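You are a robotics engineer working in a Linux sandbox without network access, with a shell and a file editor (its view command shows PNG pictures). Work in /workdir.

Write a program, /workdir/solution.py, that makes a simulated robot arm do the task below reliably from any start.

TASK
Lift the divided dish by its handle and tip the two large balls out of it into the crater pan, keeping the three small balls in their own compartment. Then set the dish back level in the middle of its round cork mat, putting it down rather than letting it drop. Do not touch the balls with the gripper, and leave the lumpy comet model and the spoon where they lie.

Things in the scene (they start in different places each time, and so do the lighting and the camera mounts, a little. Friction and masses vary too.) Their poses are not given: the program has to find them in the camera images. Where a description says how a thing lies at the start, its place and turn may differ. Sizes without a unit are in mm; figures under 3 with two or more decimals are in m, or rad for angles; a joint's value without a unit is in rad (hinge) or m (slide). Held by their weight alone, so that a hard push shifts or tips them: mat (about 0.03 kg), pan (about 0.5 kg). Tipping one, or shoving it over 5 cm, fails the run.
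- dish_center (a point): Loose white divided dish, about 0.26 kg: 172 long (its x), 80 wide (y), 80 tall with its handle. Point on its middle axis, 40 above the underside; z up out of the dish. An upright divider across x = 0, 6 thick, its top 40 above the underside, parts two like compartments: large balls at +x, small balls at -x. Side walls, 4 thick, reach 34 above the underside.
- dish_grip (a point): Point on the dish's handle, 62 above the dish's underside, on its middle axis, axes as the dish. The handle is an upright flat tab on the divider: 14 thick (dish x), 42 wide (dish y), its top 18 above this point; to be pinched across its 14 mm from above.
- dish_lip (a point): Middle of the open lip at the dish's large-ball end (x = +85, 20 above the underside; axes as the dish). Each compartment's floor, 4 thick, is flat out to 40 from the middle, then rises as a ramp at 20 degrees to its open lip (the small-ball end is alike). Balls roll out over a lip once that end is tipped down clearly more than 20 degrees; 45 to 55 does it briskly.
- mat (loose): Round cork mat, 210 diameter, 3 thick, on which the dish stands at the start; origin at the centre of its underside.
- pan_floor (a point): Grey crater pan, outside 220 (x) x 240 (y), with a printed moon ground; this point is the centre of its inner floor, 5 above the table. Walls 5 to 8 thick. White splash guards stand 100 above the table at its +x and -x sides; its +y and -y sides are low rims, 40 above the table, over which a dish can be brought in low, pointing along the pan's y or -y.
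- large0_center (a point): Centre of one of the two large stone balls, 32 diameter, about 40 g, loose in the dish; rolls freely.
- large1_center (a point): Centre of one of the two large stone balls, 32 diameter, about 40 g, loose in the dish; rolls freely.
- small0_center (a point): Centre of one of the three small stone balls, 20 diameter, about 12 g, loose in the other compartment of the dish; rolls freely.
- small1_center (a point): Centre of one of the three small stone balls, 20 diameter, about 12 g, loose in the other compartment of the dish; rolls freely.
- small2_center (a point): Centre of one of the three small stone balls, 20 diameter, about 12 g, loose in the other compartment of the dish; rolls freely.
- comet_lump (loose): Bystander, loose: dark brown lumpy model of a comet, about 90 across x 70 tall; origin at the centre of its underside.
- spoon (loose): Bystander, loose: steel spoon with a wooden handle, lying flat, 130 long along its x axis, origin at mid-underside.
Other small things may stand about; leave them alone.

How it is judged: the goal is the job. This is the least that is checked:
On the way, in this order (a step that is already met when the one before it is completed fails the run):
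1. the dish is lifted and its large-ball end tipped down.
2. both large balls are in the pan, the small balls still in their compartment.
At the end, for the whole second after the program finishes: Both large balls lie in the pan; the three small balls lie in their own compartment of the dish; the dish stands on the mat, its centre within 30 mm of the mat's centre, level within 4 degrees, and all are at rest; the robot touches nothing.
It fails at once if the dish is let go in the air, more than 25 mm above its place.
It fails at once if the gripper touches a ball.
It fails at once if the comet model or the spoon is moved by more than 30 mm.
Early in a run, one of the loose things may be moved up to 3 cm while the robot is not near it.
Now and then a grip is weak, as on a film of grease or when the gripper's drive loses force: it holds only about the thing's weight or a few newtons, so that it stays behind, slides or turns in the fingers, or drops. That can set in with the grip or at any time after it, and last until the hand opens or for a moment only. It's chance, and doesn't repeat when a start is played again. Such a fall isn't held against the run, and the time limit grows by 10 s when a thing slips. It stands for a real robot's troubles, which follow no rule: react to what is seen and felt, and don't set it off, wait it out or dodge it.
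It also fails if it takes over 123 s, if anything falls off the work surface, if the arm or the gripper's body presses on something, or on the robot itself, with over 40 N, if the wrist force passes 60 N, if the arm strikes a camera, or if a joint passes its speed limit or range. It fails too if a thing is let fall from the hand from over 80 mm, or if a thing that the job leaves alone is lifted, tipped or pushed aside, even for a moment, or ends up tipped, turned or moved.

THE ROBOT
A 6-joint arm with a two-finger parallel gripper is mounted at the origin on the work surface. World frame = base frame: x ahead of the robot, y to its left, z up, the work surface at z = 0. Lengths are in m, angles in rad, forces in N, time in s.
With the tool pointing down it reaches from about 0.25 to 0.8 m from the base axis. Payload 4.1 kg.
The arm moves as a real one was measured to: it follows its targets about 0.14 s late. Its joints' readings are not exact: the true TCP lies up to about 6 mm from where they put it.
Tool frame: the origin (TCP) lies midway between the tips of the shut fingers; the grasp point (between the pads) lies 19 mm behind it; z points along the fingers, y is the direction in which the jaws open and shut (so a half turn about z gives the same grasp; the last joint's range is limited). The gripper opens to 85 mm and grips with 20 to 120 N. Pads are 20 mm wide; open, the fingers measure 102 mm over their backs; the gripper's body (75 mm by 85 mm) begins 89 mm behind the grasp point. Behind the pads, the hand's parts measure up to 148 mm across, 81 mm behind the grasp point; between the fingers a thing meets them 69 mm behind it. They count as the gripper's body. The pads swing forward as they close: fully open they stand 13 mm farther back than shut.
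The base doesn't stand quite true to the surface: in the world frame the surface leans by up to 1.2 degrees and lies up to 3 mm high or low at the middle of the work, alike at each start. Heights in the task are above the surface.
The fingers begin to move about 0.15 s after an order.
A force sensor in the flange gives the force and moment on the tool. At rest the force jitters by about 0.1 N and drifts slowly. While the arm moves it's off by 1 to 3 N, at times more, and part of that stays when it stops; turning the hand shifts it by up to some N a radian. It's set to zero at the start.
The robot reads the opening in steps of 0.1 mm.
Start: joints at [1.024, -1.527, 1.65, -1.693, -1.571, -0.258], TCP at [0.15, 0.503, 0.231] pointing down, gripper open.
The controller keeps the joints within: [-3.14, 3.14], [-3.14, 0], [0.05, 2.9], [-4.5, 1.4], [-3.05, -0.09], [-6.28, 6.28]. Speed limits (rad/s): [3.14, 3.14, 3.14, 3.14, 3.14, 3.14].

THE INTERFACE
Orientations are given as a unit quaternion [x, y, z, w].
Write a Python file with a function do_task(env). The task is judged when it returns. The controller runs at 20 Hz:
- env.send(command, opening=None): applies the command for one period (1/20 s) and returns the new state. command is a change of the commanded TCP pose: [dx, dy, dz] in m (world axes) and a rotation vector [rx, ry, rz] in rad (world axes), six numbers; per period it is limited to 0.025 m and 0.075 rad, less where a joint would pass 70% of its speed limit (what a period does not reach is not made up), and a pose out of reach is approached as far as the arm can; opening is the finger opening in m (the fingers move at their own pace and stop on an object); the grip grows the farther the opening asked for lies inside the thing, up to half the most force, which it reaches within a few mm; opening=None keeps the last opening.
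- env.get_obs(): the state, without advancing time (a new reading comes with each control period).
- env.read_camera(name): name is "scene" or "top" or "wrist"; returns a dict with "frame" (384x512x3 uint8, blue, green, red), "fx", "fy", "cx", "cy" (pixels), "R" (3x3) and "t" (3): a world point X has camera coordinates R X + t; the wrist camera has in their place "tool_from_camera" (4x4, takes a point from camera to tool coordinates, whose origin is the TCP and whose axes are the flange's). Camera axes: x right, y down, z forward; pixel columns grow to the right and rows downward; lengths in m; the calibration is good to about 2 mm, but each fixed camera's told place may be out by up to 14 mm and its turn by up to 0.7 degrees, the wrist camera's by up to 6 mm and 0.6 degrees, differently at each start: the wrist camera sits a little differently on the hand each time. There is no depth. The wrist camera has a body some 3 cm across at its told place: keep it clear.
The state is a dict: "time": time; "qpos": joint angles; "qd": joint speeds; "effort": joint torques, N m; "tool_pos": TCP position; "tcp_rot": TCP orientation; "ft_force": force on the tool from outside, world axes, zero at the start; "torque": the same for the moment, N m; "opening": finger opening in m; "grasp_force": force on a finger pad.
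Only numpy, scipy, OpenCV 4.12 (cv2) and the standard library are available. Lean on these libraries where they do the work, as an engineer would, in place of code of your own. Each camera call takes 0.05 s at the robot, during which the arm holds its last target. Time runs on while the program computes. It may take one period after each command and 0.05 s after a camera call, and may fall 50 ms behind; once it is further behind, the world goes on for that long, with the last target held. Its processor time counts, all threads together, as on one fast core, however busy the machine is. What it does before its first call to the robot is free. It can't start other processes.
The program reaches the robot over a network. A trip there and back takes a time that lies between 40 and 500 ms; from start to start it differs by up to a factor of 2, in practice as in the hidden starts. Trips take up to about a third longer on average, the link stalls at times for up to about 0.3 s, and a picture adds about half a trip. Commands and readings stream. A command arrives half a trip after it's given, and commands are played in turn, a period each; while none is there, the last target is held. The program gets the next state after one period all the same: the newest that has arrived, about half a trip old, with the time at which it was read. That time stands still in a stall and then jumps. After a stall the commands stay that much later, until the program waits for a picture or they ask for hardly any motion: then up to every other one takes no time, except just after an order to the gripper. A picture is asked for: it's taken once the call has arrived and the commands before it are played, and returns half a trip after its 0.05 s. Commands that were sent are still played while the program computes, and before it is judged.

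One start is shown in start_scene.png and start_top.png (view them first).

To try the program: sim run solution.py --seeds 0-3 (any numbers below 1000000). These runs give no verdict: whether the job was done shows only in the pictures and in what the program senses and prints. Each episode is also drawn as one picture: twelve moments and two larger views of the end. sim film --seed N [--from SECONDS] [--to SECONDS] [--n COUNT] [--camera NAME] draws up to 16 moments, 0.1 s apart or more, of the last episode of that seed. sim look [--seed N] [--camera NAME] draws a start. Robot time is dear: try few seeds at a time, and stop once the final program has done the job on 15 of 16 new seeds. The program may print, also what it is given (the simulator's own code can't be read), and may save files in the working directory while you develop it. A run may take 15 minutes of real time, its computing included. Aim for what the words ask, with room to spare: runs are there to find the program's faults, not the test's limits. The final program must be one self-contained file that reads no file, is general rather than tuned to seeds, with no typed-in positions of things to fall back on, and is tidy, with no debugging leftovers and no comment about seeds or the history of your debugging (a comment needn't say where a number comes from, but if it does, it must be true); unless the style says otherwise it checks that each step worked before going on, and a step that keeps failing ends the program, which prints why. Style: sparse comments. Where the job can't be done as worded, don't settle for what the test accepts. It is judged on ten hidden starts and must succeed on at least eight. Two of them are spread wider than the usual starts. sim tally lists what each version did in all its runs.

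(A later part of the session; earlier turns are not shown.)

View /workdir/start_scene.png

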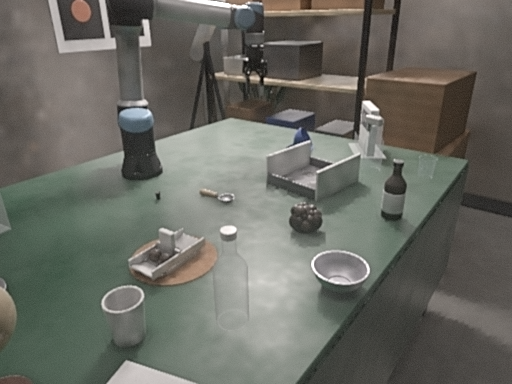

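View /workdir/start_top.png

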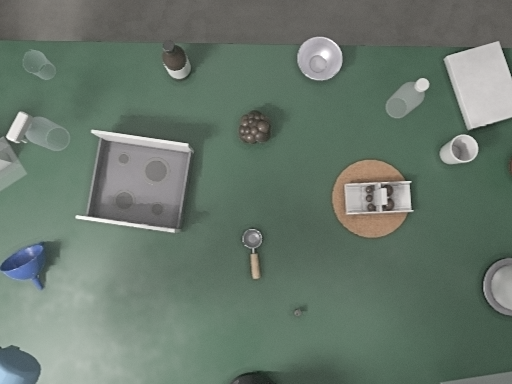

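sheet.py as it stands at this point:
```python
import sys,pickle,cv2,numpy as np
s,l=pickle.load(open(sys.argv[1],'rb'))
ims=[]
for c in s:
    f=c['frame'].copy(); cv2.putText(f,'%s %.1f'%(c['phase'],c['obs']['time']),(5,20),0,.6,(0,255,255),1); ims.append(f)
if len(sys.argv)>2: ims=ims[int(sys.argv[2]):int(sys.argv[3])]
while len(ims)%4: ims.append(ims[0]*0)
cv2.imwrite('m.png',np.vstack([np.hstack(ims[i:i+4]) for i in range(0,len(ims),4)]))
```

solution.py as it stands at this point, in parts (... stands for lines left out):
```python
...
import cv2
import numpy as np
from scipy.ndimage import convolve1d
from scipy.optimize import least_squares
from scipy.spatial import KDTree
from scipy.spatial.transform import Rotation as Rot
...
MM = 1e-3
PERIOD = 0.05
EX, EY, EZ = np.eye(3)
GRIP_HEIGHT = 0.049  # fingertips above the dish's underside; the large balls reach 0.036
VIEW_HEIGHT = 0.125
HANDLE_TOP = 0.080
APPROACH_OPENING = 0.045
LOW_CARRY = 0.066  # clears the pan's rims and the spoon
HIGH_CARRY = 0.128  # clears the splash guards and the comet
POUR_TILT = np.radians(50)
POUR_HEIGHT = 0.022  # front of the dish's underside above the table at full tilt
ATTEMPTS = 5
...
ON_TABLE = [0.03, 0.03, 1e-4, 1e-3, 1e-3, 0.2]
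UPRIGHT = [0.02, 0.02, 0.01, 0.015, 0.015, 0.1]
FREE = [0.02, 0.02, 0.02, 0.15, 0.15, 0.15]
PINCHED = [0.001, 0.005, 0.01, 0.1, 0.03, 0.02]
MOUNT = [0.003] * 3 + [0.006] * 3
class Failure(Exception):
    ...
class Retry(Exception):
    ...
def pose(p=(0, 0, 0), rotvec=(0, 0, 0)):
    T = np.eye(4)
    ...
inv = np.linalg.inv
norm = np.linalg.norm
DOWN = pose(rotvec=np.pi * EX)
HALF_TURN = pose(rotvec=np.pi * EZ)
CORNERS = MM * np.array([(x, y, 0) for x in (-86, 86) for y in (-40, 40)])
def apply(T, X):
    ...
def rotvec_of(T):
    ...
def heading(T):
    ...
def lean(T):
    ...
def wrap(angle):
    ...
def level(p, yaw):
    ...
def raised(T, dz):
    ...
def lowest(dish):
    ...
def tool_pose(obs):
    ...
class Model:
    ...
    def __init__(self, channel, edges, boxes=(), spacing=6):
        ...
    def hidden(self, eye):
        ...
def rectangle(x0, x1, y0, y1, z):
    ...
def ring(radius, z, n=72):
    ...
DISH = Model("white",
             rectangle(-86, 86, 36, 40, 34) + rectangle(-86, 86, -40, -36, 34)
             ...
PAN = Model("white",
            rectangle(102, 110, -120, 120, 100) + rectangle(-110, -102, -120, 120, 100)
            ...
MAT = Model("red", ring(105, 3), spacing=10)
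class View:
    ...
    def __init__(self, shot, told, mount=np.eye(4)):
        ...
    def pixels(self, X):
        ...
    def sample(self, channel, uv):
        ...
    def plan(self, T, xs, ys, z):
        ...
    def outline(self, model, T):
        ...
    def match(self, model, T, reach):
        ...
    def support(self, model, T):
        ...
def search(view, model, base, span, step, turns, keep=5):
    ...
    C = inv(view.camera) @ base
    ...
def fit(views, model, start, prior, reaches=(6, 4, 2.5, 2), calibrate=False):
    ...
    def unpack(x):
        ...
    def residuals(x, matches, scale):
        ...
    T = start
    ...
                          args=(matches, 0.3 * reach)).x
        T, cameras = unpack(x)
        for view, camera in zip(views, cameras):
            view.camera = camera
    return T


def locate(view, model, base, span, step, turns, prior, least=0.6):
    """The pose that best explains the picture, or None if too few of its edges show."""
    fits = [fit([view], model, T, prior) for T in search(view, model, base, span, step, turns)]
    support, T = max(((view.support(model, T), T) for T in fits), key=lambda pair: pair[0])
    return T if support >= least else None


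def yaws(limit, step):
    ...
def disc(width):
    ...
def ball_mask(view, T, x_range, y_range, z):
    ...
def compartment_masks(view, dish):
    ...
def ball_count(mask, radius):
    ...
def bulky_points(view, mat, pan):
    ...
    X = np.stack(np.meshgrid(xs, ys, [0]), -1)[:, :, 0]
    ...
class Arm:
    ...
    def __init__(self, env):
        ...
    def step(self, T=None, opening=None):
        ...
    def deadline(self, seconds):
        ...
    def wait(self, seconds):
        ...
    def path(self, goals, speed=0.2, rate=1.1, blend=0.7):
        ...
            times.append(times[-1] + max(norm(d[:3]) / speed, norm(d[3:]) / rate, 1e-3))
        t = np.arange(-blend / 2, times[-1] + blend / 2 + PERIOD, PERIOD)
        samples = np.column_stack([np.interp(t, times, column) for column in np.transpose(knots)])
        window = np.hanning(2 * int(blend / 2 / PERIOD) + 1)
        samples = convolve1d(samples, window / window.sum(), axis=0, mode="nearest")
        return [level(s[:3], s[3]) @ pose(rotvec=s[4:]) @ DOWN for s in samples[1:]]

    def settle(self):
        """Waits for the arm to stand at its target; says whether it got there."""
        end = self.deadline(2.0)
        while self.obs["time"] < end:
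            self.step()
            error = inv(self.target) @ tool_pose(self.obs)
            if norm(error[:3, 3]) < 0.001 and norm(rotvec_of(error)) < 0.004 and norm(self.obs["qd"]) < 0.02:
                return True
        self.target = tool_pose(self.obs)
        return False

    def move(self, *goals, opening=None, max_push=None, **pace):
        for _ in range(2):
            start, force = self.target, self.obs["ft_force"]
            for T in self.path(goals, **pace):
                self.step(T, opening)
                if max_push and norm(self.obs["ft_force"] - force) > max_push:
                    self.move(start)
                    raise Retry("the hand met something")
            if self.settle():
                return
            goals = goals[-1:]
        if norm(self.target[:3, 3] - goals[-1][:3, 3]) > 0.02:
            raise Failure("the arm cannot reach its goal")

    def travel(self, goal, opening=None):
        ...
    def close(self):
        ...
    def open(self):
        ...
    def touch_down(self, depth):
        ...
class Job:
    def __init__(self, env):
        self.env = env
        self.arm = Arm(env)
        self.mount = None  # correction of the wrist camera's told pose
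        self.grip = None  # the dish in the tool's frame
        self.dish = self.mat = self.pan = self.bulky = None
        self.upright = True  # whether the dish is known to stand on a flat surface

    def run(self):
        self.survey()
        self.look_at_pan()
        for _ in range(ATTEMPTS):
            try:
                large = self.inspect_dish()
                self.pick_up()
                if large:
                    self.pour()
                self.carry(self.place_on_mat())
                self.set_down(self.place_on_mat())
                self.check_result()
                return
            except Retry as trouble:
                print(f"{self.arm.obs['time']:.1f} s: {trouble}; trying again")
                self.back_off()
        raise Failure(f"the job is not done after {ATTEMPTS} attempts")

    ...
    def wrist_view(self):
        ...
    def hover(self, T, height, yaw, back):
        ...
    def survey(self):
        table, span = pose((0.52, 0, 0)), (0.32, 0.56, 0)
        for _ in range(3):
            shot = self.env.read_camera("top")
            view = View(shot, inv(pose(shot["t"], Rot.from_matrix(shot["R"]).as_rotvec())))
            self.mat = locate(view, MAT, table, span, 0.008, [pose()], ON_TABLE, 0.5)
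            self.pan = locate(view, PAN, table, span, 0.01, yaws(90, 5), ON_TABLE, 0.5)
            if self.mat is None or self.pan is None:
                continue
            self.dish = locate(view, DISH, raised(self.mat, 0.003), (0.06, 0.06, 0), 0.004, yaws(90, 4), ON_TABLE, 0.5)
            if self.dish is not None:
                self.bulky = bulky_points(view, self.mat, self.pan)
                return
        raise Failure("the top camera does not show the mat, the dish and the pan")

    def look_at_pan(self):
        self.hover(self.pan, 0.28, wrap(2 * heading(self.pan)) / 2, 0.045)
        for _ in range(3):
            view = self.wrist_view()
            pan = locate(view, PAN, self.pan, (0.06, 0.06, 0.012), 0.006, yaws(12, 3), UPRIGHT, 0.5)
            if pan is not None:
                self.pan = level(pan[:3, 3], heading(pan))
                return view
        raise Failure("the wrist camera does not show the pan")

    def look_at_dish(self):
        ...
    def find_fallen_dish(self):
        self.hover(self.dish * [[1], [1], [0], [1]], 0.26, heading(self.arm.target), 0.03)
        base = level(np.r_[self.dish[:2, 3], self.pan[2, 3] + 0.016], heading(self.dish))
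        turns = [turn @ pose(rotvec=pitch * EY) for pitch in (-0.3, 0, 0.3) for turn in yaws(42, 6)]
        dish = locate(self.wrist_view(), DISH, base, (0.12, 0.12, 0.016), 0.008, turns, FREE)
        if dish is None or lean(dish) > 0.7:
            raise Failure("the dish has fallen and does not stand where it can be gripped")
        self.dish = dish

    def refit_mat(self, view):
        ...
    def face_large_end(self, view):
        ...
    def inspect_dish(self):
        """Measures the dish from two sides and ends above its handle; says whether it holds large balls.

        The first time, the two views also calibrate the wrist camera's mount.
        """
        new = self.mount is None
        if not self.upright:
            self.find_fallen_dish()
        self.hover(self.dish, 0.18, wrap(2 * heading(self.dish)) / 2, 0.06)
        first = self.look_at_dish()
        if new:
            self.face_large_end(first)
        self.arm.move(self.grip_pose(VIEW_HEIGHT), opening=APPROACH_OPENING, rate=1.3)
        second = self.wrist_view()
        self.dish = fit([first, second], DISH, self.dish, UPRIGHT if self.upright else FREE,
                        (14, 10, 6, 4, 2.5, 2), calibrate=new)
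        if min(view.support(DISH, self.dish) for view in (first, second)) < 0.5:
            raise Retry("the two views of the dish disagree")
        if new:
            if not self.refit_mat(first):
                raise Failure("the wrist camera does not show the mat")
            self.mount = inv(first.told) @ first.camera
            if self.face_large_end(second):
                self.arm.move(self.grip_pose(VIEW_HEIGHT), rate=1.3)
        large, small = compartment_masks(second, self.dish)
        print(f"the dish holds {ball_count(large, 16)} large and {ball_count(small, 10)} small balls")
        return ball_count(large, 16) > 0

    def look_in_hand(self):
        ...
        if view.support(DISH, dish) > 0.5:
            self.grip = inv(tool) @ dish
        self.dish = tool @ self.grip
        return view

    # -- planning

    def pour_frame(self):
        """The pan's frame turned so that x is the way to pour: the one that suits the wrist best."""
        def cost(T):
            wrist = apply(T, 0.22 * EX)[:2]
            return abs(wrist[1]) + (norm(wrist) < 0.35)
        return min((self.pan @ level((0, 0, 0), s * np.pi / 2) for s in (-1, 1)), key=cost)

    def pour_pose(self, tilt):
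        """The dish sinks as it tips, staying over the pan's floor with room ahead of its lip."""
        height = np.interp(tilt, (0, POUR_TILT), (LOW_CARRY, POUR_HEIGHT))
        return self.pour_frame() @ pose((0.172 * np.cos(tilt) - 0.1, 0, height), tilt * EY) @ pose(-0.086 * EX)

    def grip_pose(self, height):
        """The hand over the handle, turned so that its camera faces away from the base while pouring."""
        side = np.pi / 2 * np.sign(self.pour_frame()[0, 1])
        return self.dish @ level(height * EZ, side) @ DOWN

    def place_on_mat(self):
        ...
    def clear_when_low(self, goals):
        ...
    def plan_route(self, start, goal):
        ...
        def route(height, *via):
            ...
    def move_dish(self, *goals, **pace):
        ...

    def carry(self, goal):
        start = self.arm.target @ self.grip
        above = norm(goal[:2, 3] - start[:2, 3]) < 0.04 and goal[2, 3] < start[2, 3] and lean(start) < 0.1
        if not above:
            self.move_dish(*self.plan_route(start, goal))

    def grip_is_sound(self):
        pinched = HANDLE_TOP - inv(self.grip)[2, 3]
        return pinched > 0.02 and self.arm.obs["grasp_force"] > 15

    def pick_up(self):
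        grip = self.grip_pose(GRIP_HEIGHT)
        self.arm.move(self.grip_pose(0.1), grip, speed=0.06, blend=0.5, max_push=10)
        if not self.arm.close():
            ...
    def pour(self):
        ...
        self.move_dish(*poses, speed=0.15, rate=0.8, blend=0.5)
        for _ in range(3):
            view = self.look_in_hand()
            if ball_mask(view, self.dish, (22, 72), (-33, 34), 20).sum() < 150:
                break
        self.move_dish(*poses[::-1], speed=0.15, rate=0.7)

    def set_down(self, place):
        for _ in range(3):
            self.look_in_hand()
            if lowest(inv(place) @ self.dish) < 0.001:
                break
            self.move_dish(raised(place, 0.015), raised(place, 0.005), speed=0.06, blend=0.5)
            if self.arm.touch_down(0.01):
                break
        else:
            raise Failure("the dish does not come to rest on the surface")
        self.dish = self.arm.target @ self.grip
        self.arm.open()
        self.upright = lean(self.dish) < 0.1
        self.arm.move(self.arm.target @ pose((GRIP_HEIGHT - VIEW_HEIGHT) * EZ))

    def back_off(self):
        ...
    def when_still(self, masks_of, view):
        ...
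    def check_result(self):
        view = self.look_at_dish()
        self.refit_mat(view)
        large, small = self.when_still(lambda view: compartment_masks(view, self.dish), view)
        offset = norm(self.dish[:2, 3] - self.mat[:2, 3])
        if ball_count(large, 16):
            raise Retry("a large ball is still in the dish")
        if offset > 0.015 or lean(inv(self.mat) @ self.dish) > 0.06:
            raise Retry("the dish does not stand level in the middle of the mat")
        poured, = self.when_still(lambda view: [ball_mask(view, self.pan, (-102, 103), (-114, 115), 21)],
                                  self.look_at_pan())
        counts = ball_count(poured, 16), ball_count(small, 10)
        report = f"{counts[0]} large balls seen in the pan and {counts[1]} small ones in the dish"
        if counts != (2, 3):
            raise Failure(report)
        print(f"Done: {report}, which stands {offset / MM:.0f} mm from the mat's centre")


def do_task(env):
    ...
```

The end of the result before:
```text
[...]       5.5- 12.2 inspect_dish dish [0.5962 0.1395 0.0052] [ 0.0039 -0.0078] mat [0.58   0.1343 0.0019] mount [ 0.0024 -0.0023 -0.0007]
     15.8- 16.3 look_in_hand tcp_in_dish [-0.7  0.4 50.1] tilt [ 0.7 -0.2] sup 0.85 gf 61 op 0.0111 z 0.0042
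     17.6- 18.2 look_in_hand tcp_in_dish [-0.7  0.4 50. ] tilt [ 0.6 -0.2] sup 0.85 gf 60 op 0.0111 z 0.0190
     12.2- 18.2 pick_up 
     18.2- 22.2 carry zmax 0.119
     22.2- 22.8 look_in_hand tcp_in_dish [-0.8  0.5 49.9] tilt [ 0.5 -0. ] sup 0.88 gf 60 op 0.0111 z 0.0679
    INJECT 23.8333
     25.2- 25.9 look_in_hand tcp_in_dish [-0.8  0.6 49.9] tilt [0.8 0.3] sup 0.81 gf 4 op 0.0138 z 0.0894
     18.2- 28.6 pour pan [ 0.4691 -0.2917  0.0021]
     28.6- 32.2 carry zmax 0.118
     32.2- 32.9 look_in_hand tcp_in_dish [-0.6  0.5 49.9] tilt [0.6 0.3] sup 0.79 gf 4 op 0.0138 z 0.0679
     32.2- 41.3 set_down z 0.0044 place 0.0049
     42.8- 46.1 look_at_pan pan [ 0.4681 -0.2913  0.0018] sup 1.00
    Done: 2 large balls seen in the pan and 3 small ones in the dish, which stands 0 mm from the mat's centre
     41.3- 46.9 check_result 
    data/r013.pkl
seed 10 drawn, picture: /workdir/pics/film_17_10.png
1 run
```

```bash
cd /workdir; python sheet.py data/r012.pkl 8 20; sim film --seed 9 --from 27.3 --to 28.8 --n 16; cp $(ls -t pics/*.png | head -1) m2.png
```

View /workdir/m.png

```text
picture: /workdir/pics/part_2_9.png
```

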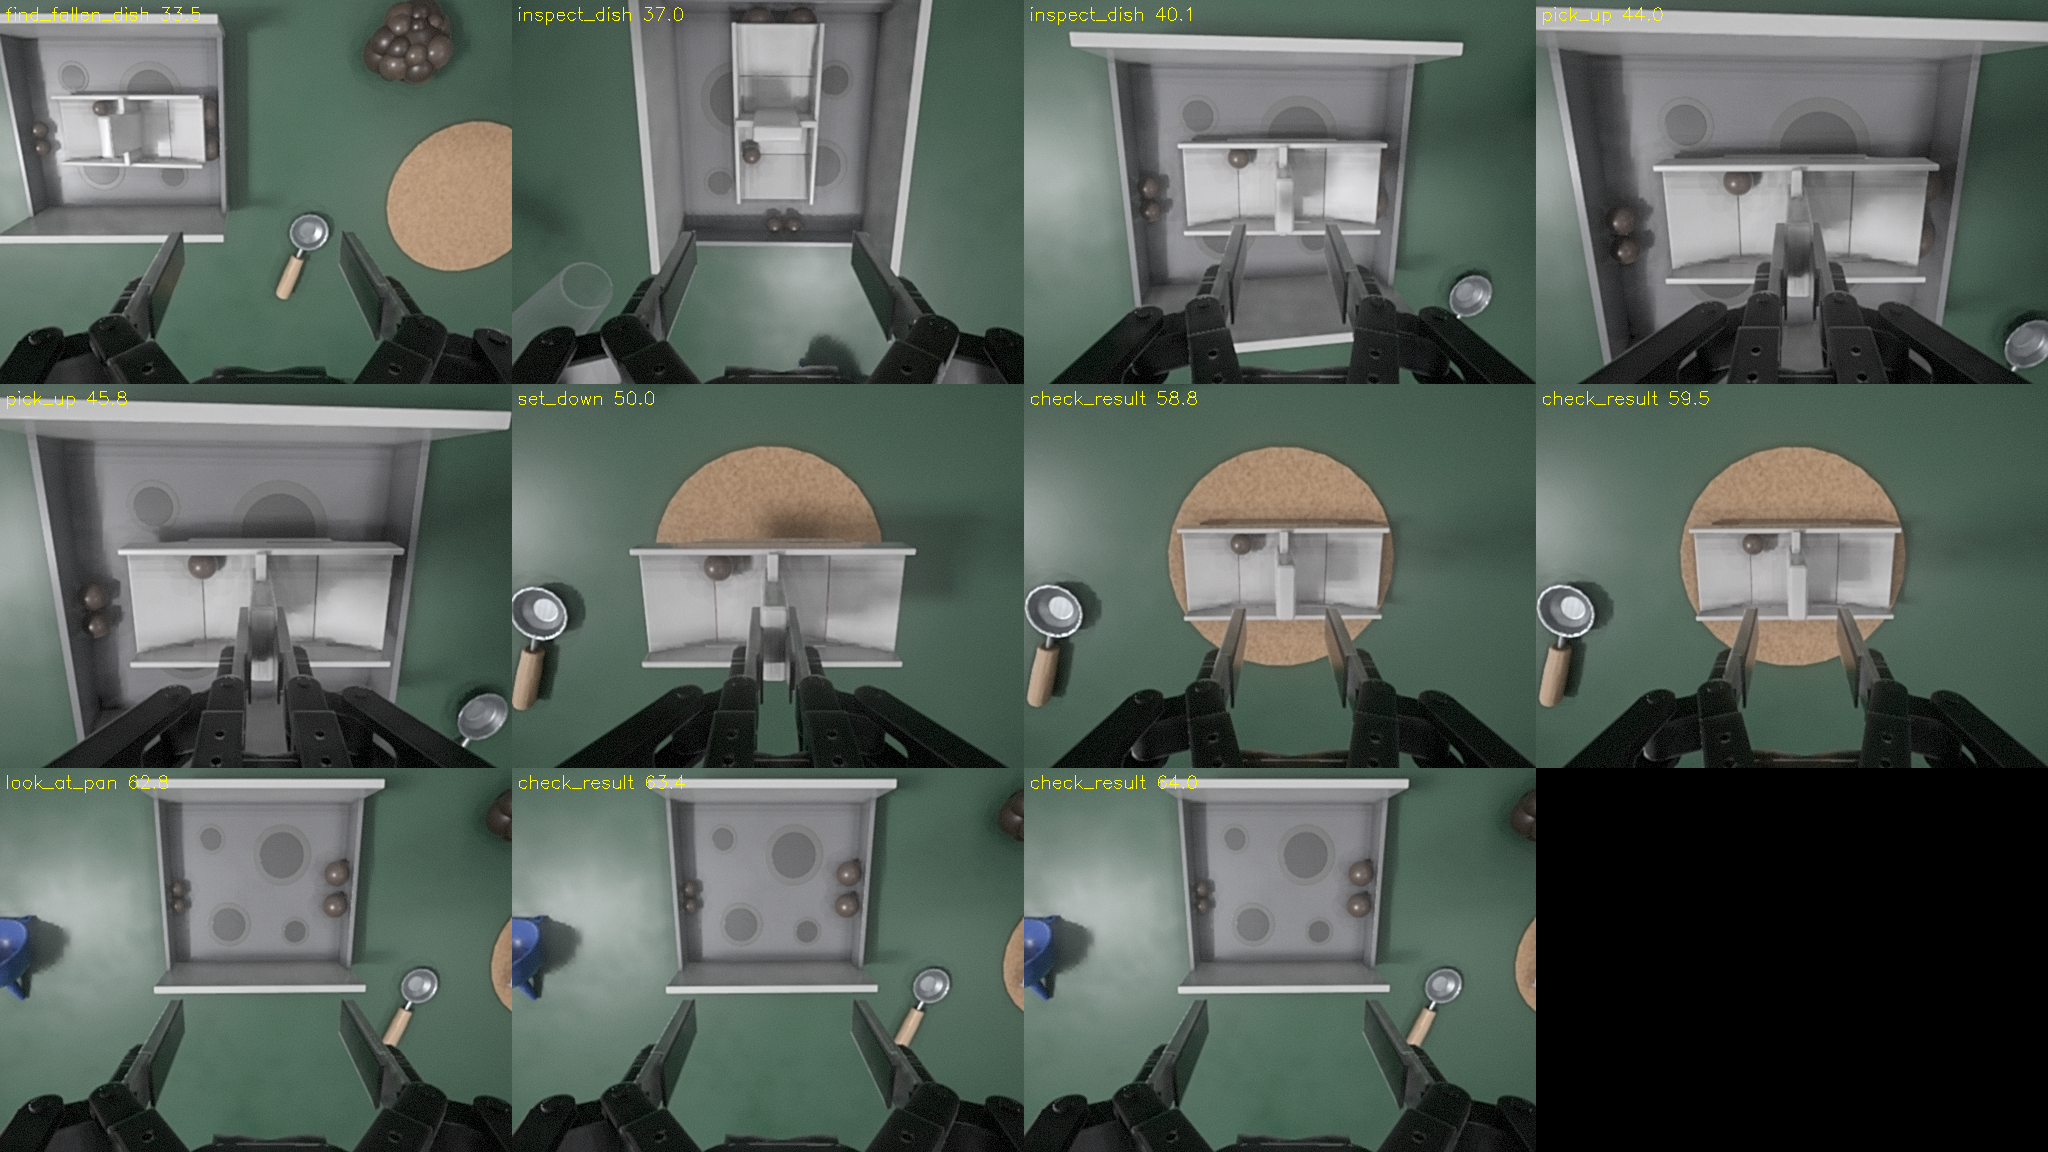

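```bash
cd /workdir; python - <<'E'
s=open('solution.py').read()
def rep(a,b):
    global s
    assert s.count(a)==1,a
    s=s.replace(a,b)
a=s.index('    def settle'); b=s.index('    def move(self')
s=s[:a]+'''    def settle(self):
        """Waits for the arm to stand still; says whether it stands at its target."""
        end, stuck = self.deadline(8.0), self.deadline(2.0)
        while self.obs["time"] < min(end, stuck):
            self.step()
            error = inv(self.target) @ tool_pose(self.obs)
            if norm(self.obs["qd"]) > 0.02:
                stuck = self.deadline(2.0)
            elif norm(error[:3, 3]) < 0.001 and norm(rotvec_of(error)) < 0.004:
                return True
        self.target = tool_pose(self.obs)
        return False

'''+s[b:]
a=s.index('    def pour_frame'); b=s.index('    def pour_pose')
s=s[:a]+'''    def choose_pour_turn(self):
        """Of the two ways along the pan, the one that keeps the leaning wrist in reach and off the table's sides."""
        def cost(turn):
            wrist = apply(self.pan @ turn, 0.22 * EX)[:2]
            return abs(wrist[1]) + (not 0.35 < norm(wrist) < 0.78)
        return min((level((0, 0, 0), s * np.pi / 2) for s in (-1, 1)), key=cost)

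    def pour_frame(self):
        """The pan's frame, turned so that x is the way to pour."""
        return self.pan @ self.pour_turn

'''+s[b:]
rep("        self.look_at_pan()\n        for _","        self.look_at_pan()\n        self.pour_turn = self.choose_pour_turn()\n        for _")
rep("self.dish = self.mat = self.pan = self.bulky = None","self.dish = self.mat = self.pan = self.bulky = self.pour_turn = None")
rep("np.sign(self.pour_frame()[0, 1])","np.copysign(1, self.pour_frame()[:2, 1] @ self.pan[:2, 3])")
rep('''    def grip_is_sound(self):
        pinched = HANDLE_TOP - inv(self.grip)[2, 3]
        return pinched > 0.02 and''','''    def pinched_length(self):
        return HANDLE_TOP - inv(self.grip)[2, 3]

    def grip_is_sound(self):
        return self.pinched_length() > 0.02 and''')
rep('''    def set_down(self, place):
''','''    def set_down(self, place):
        # From this height a dish that slips lands with its handle still between the fingers.
        stop = max(self.pinched_length() - 0.003, 0.01)
        if lowest(inv(place) @ self.dish) > stop:
            self.move_dish(raised(place, stop), speed=0.08, blend=0.5)
''')
rep("self.move_dish(raised(place, 0.015), raised(place, 0.005), speed=0.06, blend=0.5)","self.move_dish(raised(place, 0.01), raised(place, 0.005), speed=0.04, blend=0.5)")
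rep("prior, least=0.6):","prior, least=0.5):")
s=s.replace("ON_TABLE, 0.5)","ON_TABLE)").replace("UPRIGHT, 0.5)","UPRIGHT)")
rep("for view in (first, second)) < 0.5:","for view in (first, second)) < 0.45:")
rep("self.hover(self.dish * [[1], [1], [0], [1]], 0.26, heading(self.arm.target), 0.03)\n        base = level(np.r_[self.dish[:2, 3], self.pan[2, 3] + 0.016], heading(self.dish))\n",
    "base = level(np.r_[self.dish[:2, 3], self.pan[2, 3] + 0.016], heading(self.dish))\n        self.hover(base, 0.24, heading(self.arm.target), 0.03)\n")
rep('''        report = f"{counts[0]} large balls seen in the pan and {counts[1]} small ones in the dish"
        if counts != (2, 3):
            raise Failure(report)
        print(f"Done: {report}, which stands {offset / MM:.0f} mm from the mat's centre")''','''        report = f"{counts[0]} large balls seen in the pan and {counts[1]} small ones in the dish"
        if counts != (2, 3):
            raise Failure(f"{report}; stray balls cannot be fetched without touching them")
        print(f"Done: {report}, which stands {offset / MM:.0f} mm from the mat's centre")''')
open('solution.py','w').write(s)
E
sed -n '/^class Job/,$p' solution.py; awk 'length>120' solution.py; sim run solution.py --seeds 100-103
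```

```text
class Job:
    def __init__(self, env):
        self.env = env
        self.arm = Arm(env)
        self.mount = None  # correction of the wrist camera's told pose
        self.grip = None  # the dish in the tool's frame
        self.dish = self.mat = self.pan = self.bulky = self.pour_turn = None
        self.upright = True  # whether the dish is known to stand on a flat surface

    def run(self):
        self.survey()
        self.look_at_pan()
        self.pour_turn = self.choose_pour_turn()
        for _ in range(ATTEMPTS):
            try:
                large = self.inspect_dish()
                self.pick_up()
                if large:
                    self.pour()
                self.carry(self.place_on_mat())
                self.set_down(self.place_on_mat())
                self.check_result()
                return
            except Retry as trouble:
                print(f"{self.arm.obs['time']:.1f} s: {trouble}; trying again")
                self.back_off()
        raise Failure(f"the job is not done after {ATTEMPTS} attempts")

    # -- looking

    def wrist_view(self):
        shot = self.env.read_camera("wrist")
        self.arm.obs = self.env.get_obs()
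        told = tool_pose(self.arm.obs) @ shot["tool_from_camera"]
        return View(shot, told) if self.mount is None else View(shot, told, self.mount)

    def hover(self, T, height, yaw, back):
        """Points the hand down near T, drawn back so that the camera is about above it."""
        self.arm.travel(level(T[:3, 3] + height * EZ, yaw) @ pose(-back * EX) @ DOWN, opening=0.085)

    def survey(self):
        table, span = pose((0.52, 0, 0)), (0.32, 0.56, 0)
        for _ in range(3):
            shot = self.env.read_camera("top")
            view = View(shot, inv(pose(shot["t"], Rot.from_matrix(shot["R"]).as_rotvec())))
            self.mat = locate(view, MAT, table, span, 0.008, [pose()], ON_TABLE)
            self.pan = locate(view, PAN, table, span, 0.01, yaws(90, 5), ON_TABLE)
            if self.mat is None or self.pan is None:
                continue
            self.dish = locate(view, DISH, raised(self.mat, 0.003), (0.06, 0.06, 0), 0.004, yaws(90, 4), ON_TABLE)
            if self.dish is not None:
                self.bulky = bulky_points(view, self.mat, self.pan)
                return
        raise Failure("the top camera does not show the mat, the dish and the pan")

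    def look_at_pan(self):
        self.hover(self.pan, 0.28, wrap(2 * heading(self.pan)) / 2, 0.045)
        for _ in range(3):
            view = self.wrist_view()
            pan = locate(view, PAN, self.pan, (0.06, 0.06, 0.012), 0.006, yaws(12, 3), UPRIGHT)
            if pan is not None:
                self.pan = level(pan[:3, 3], heading(pan))
                return view
        raise Failure("the wrist camera does not show the pan")

    def look_at_dish(self):
        for _ in range(3):
            view = self.wrist_view()
            dish = locate(view, DISH, self.dish, (0.06, 0.06, 0.01), 0.005, yaws(15, 3),
                          UPRIGHT if self.upright else FREE)
            if dish is not None:
                self.dish = dish
                return view
        self.upright = False
        raise Retry("the dish is not where it was expected")

    def find_fallen_dish(self):
        base = level(np.r_[self.dish[:2, 3], self.pan[2, 3] + 0.016], heading(self.dish))
        self.hover(base, 0.24, heading(self.arm.target), 0.03)
        turns = [turn @ pose(rotvec=pitch * EY) for pitch in (-0.3, 0, 0.3) for turn in yaws(42, 6)]
        dish = locate(self.wrist_view(), DISH, base, (0.12, 0.12, 0.016), 0.008, turns, FREE)
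        if dish is None or lean(dish) > 0.7:
            raise Failure("the dish has fallen and does not stand where it can be gripped")
        self.dish = dish

    def refit_mat(self, view):
        mat = locate(view, MAT, self.mat, (0.06, 0.06, 0.005), 0.005, [pose()], UPRIGHT, 0.4)
        if mat is not None:
            self.mat = mat
        return mat is not None

    def face_large_end(self, view):
        """Turns the dish's frame, if need be, so that x points to the fuller compartment; says if it did."""
        ahead, behind = compartment_masks(view, self.dish)
        turn = behind.sum() > ahead.sum()
        if turn:
            self.dish = self.dish @ HALF_TURN
        return turn

    def inspect_dish(self):
        """Measures the dish from two sides and ends above its handle; says whether it holds large balls.

        The first time, the two views also calibrate the wrist camera's mount.
        """
        new = self.mount is None
        if not self.upright:
            self.find_fallen_dish()
        self.hover(self.dish, 0.18, wrap(2 * heading(self.dish)) / 2, 0.06)
        first = self.look_at_dish()
        if new:
            self.face_large_end(first)
        self.arm.move(self.grip_pose(VIEW_HEIGHT), opening=APPROACH_OPENING, rate=1.3)
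        second = self.wrist_view()
        self.dish = fit([first, second], DISH, self.dish, UPRIGHT if self.upright else FREE,
                        (14, 10, 6, 4, 2.5, 2), calibrate=new)
        if min(view.support(DISH, self.dish) for view in (first, second)) < 0.45:
            raise Retry("the two views of the dish disagree")
        if new:
            if not self.refit_mat(first):
                raise Failure("the wrist camera does not show the mat")
            self.mount = inv(first.told) @ first.camera
            if self.face_large_end(second):
                self.arm.move(self.grip_pose(VIEW_HEIGHT), rate=1.3)
        large, small = compartment_masks(second, self.dish)
        print(f"the dish holds {ball_count(large, 16)} large and {ball_count(small, 10)} small balls")
        return ball_count(large, 16) > 0

    def look_in_hand(self):
        """Updates how the dish sits in the fingers."""
        view = self.wrist_view()
        tool = tool_pose(self.arm.obs)
        pivot = pose(0.065 * EZ)
        turns = [pivot @ pose(rotvec=(roll, pitch, 0)) @ inv(pivot)
                 for pitch in (-0.15, 0, 0.15) for roll in np.arange(-0.4, 0.41, 0.1)]
        dish = fit([view], DISH, tool @ self.grip, PINCHED)
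        if view.support(DISH, dish) < 0.75:
            slid = locate(view, DISH, dish @ pose(-0.012 * EZ), (0.004, 0.012, 0.02), 0.004, turns, FREE,
                          view.support(DISH, dish) + 0.05)
            dish = dish if slid is None else slid
        if view.support(DISH, dish) > 0.5:
            self.grip = inv(tool) @ dish
        self.dish = tool @ self.grip
        return view

    # -- planning

    def choose_pour_turn(self):
        """Of the two ways along the pan, the one that keeps the leaning wrist in reach and off the table's sides."""
        def cost(turn):
            wrist = apply(self.pan @ turn, 0.22 * EX)[:2]
            return abs(wrist[1]) + (not 0.35 < norm(wrist) < 0.78)
        return min((level((0, 0, 0), s * np.pi / 2) for s in (-1, 1)), key=cost)

    def pour_frame(self):
        """The pan's frame, turned so that x is the way to pour."""
        return self.pan @ self.pour_turn

    def pour_pose(self, tilt):
        """The dish sinks as it tips, staying over the pan's floor with room ahead of its lip."""
        height = np.interp(tilt, (0, POUR_TILT), (LOW_CARRY, POUR_HEIGHT))
        return self.pour_frame() @ pose((0.172 * np.cos(tilt) - 0.1, 0, height), tilt * EY) @ pose(-0.086 * EX)

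    def grip_pose(self, height):
        """The hand over the handle, turned so that its camera faces away from the base while pouring."""
        side = np.pi / 2 * np.copysign(1, self.pour_frame()[:2, 1] @ self.pan[:2, 3])
        return self.dish @ level(height * EZ, side) @ DOWN

    def place_on_mat(self):
        place = self.mat @ pose(0.003 * EZ)
        return place @ level((0, 0, 0), heading(inv(place) @ self.dish))

    def clear_when_low(self, goals):
        """Whether the dish keeps away from the base, the splash guards and anything bulky on a route."""
        tools = self.arm.path([T @ inv(self.grip) for T in goals])
        if min(norm(tool[:2, 3]) for tool in tools) < 0.28:
            return False
        swept = np.vstack([apply(tool @ self.grip, DISH.points[::4]) for tool in tools[::2]])
        x, y, _ = np.abs(apply(inv(self.pan), swept)).T
        if (np.hypot(x - 0.106, np.maximum(y - 0.12, 0)) < 0.037).any():
            return False
        exposed = swept[((x > 0.11) | (y > 0.12)) & (norm(swept[:, :2] - self.mat[:2, 3], axis=1) > 0.11)]
        return not (KDTree(self.bulky[:, :2]).query(exposed[:, :2])[0] < 0.045).any()

    def plan_route(self, start, goal):
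        """Dish poses to above the goal: low if there is room, since a slip then does less harm."""
        ground = max(self.pan[2, 3], self.mat[2, 3])

        def route(height, *via):
            up = raised(start, max(ground + height - lowest(start), 0))
            return [up] + [level(np.r_[T[:2, 3], ground + height], heading(T)) for T in (*via, goal)]

        frame = self.pour_frame()
        outer = max((start, goal), key=lambda T: norm(T[:2, 3] - frame[:2, 3]))
        side = np.sign((inv(frame) @ outer)[0, 3])
        gates = [[frame @ level((side * x, y, 0), turn)]
                 for turn in (0, -0.45, 0.45) for y in (0, -0.03, 0.03) for x in (0.22, 0.16)]
        for via in [[]] + gates:
            if self.clear_when_low(route(LOW_CARRY, *via)):
                return route(LOW_CARRY, *via)
        return route(HIGH_CARRY) + route(LOW_CARRY)[-1:]

    # -- handling

    def move_dish(self, *goals, **pace):
        self.arm.move(*[T @ inv(self.grip) for T in goals], **pace)
        self.dish = goals[-1]

    def carry(self, goal):
        start = self.arm.target @ self.grip
        above = norm(goal[:2, 3] - start[:2, 3]) < 0.04 and goal[2, 3] < start[2, 3] and lean(start) < 0.1
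        if not above:
            self.move_dish(*self.plan_route(start, goal))

    def pinched_length(self):
        return HANDLE_TOP - inv(self.grip)[2, 3]

    def grip_is_sound(self):
        return self.pinched_length() > 0.02 and self.arm.obs["grasp_force"] > 15

    def pick_up(self):
        grip = self.grip_pose(GRIP_HEIGHT)
        self.arm.move(self.grip_pose(0.1), grip, speed=0.06, blend=0.5, max_push=10)
        if not self.arm.close():
            raise Retry("the fingers missed the handle")
        self.grip = inv(grip) @ self.dish
        self.look_in_hand()
        rest = self.dish
        self.arm.holding = True
        self.move_dish(raised(rest, 0.015), speed=0.05, blend=0.5)
        self.look_in_hand()
        if lowest(self.dish) - lowest(rest) < 0.011 or not self.grip_is_sound():
            self.set_down(rest)
            raise Retry("the dish slid in the fingers as it was lifted")

    def pour(self):
        self.carry(self.pour_pose(0))
        view = self.look_in_hand()
        pan = locate(view, PAN, self.pan, (0.05, 0.05, 0), 0.005, yaws(9, 3), ON_TABLE, 0.45)
        if pan is not None:
            self.pan = pan
        if not self.grip_is_sound():
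            self.set_down(raised(self.pour_frame(), 0.005))
            raise Retry("the grip weakened on the way to the pan")
        poses = [self.pour_pose(tilt) for tilt in np.linspace(0, POUR_TILT, 6)]
        self.move_dish(*poses, speed=0.15, rate=0.8, blend=0.5)
        for _ in range(3):
            view = self.look_in_hand()
            if ball_mask(view, self.dish, (22, 72), (-33, 34), 20).sum() < 150:
                break
        self.move_dish(*poses[::-1], speed=0.15, rate=0.7)

    def set_down(self, place):
        # From this height a dish that slips lands with its handle still between the fingers.
        stop = max(self.pinched_length() - 0.003, 0.01)
        if lowest(inv(place) @ self.dish) > stop:
            self.move_dish(raised(place, stop), speed=0.08, blend=0.5)
        for _ in range(3):
            self.look_in_hand()
            if lowest(inv(place) @ self.dish) < 0.001:
                break
            self.move_dish(raised(place, 0.01), raised(place, 0.005), speed=0.04, blend=0.5)
            if self.arm.touch_down(0.01):
                break
        else:
            raise Failure("the dish does not come to rest on the surface")
        self.dish = self.arm.target @ self.grip
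        self.arm.open()
        self.upright = lean(self.dish) < 0.1
        self.arm.move(self.arm.target @ pose((GRIP_HEIGHT - VIEW_HEIGHT) * EZ))

    def back_off(self):
        if self.arm.holding:
            self.dish = tool_pose(self.arm.obs) @ self.grip
            self.upright = self.arm.holding = False
            self.arm.move(self.arm.target @ pose(-0.03 * EZ))
        self.arm.open()
        self.arm.move(raised(self.arm.target, max(0.17 - self.arm.target[2, 3], 0)))

    def when_still(self, masks_of, view):
        """The ball masks once two pictures in a row agree."""
        masks = masks_of(view)
        for _ in range(8):
            before, masks = masks, masks_of(self.wrist_view())
            if sum((a != b).sum() for a, b in zip(before, masks)) < 80:
                break
        return masks

    def check_result(self):
        view = self.look_at_dish()
        self.refit_mat(view)
        large, small = self.when_still(lambda view: compartment_masks(view, self.dish), view)
        offset = norm(self.dish[:2, 3] - self.mat[:2, 3])
        if ball_count(large, 16):
            raise Retry("a large ball is still in the dish")
        if offset > 0.015 or lean(inv(self.mat) @ self.dish) > 0.06:
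            raise Retry("the dish does not stand level in the middle of the mat")
        poured, = self.when_still(lambda view: [ball_mask(view, self.pan, (-102, 103), (-114, 115), 21)],
                                  self.look_at_pan())
        counts = ball_count(poured, 16), ball_count(small, 10)
        report = f"{counts[0]} large balls seen in the pan and {counts[1]} small ones in the dish"
        if counts != (2, 3):
            raise Failure(f"{report}; stray balls cannot be fetched without touching them")
        print(f"Done: {report}, which stands {offset / MM:.0f} mm from the mat's centre")


def do_task(env):
    try:
        Job(env).run()
    except Failure as failure:
        print(f"Stopped: {failure}")
seed 100: ran (45.14 s, 1.4 s of it while the program computed)
  peaks (forces smoothed over 0.04 s; joint_speed as a share of its limit): {'wrist_N': 6.63, 'joint_speed': 0.43}
  printed:
    the dish holds 2 large and 3 small balls
    Stopped: 2 large balls seen in the pan and 1 small ones in the dish; stray balls cannot be fetched without touching them
seed 101: ran (43.28 s, 1.33 s of it while the program computed)
  peaks (forces smoothed over 0.04 s; joint_speed as a share of its limit): {'wrist_N': 5.5, 'joint_speed': 0.41}
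  printed:
    the dish holds 2 large and 3 small balls
    Done: 2 large balls seen in the pan and 3 small ones in the dish, which stands 1 mm from the mat's centre
seed 102: ran (48.86 s, 1.47 s of it while the program computed)
  peaks (forces smoothed over 0.04 s; joint_speed as a share of its limit): {'wrist_N': 7.94, 'joint_speed': 0.46}
  printed:
    the dish holds 2 large and 3 small balls
    Done: 2 large balls seen in the pan and 3 small ones in the dish, which stands 0 mm from the mat's centre
seed 103: ran (44.6 s, 1.38 s of it while the program computed)
  peaks (forces smoothed over 0.04 s; joint_speed as a share of its limit): {'wrist_N': 7.05, 'joint_speed': 0.4}
  printed:
    the dish holds 2 large and 2 small balls
    Done: 2 large balls seen in the pan and 3 small ones in the dish, which stands 1 mm from the mat's centre
seed 100 drawn, picture: /workdir/pics/film_21_100.png
seed 101 drawn, picture: /workdir/pics/film_21_101.png
seed 102 drawn, picture: /workdir/pics/film_21_102.png
seed 103 drawn, picture: /workdir/pics/film_21_103.png
4 run
```

View /workdir/pics/film_21_100.png

```bash
cd /workdir; sim film --seed 100 --from 14 --to 41 --n 16 --camera wrist; cp $(ls -t pics/*.png | head -1) m2.png
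```

View /workdir/m2.png

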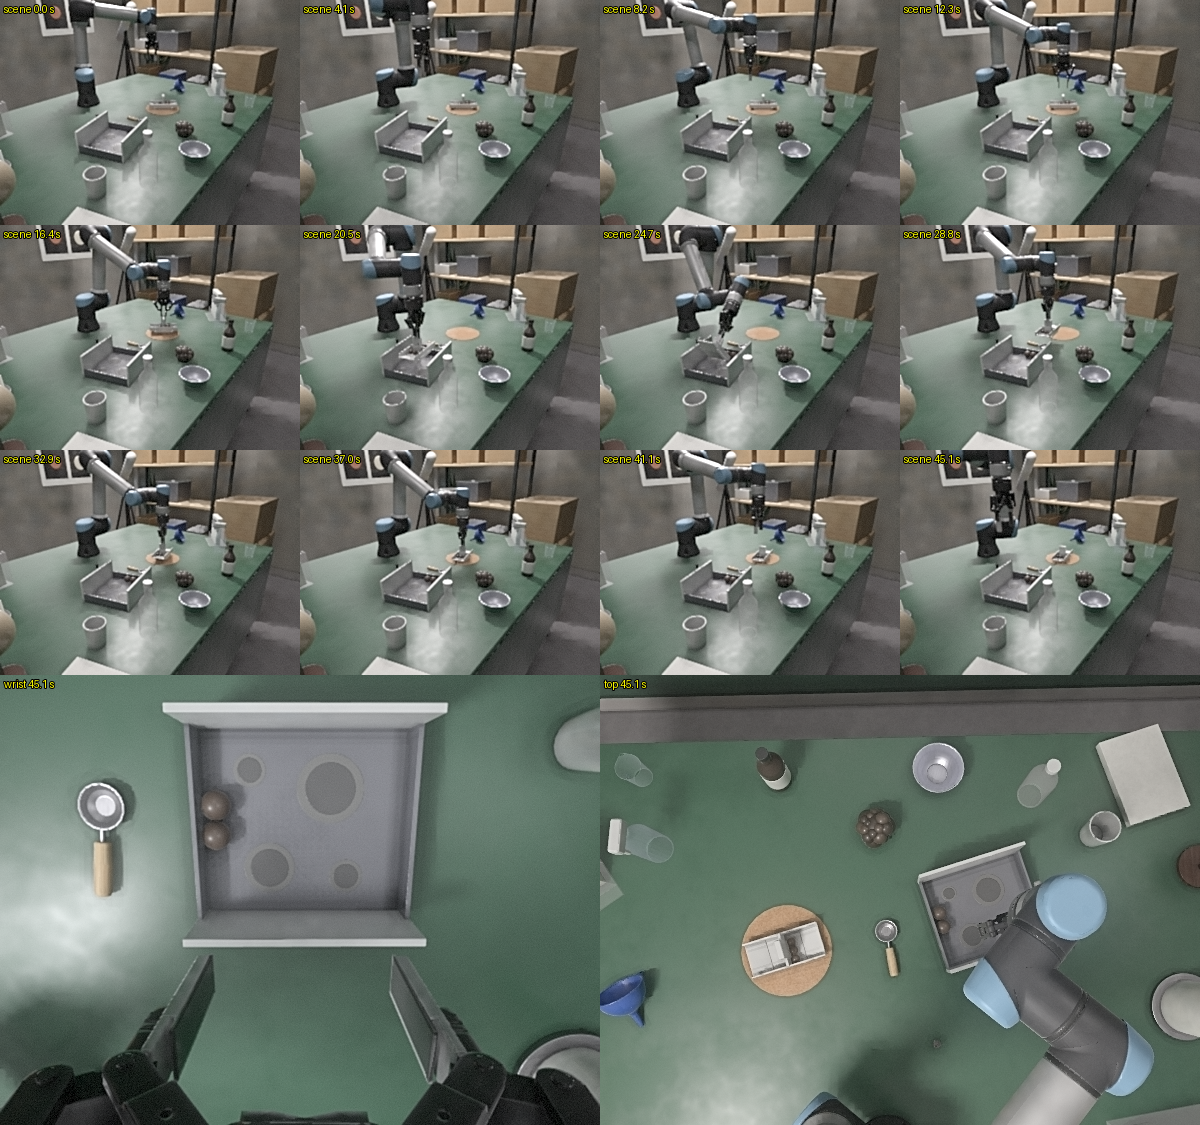

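```text
picture: /workdir/pics/part_3_100.png
```

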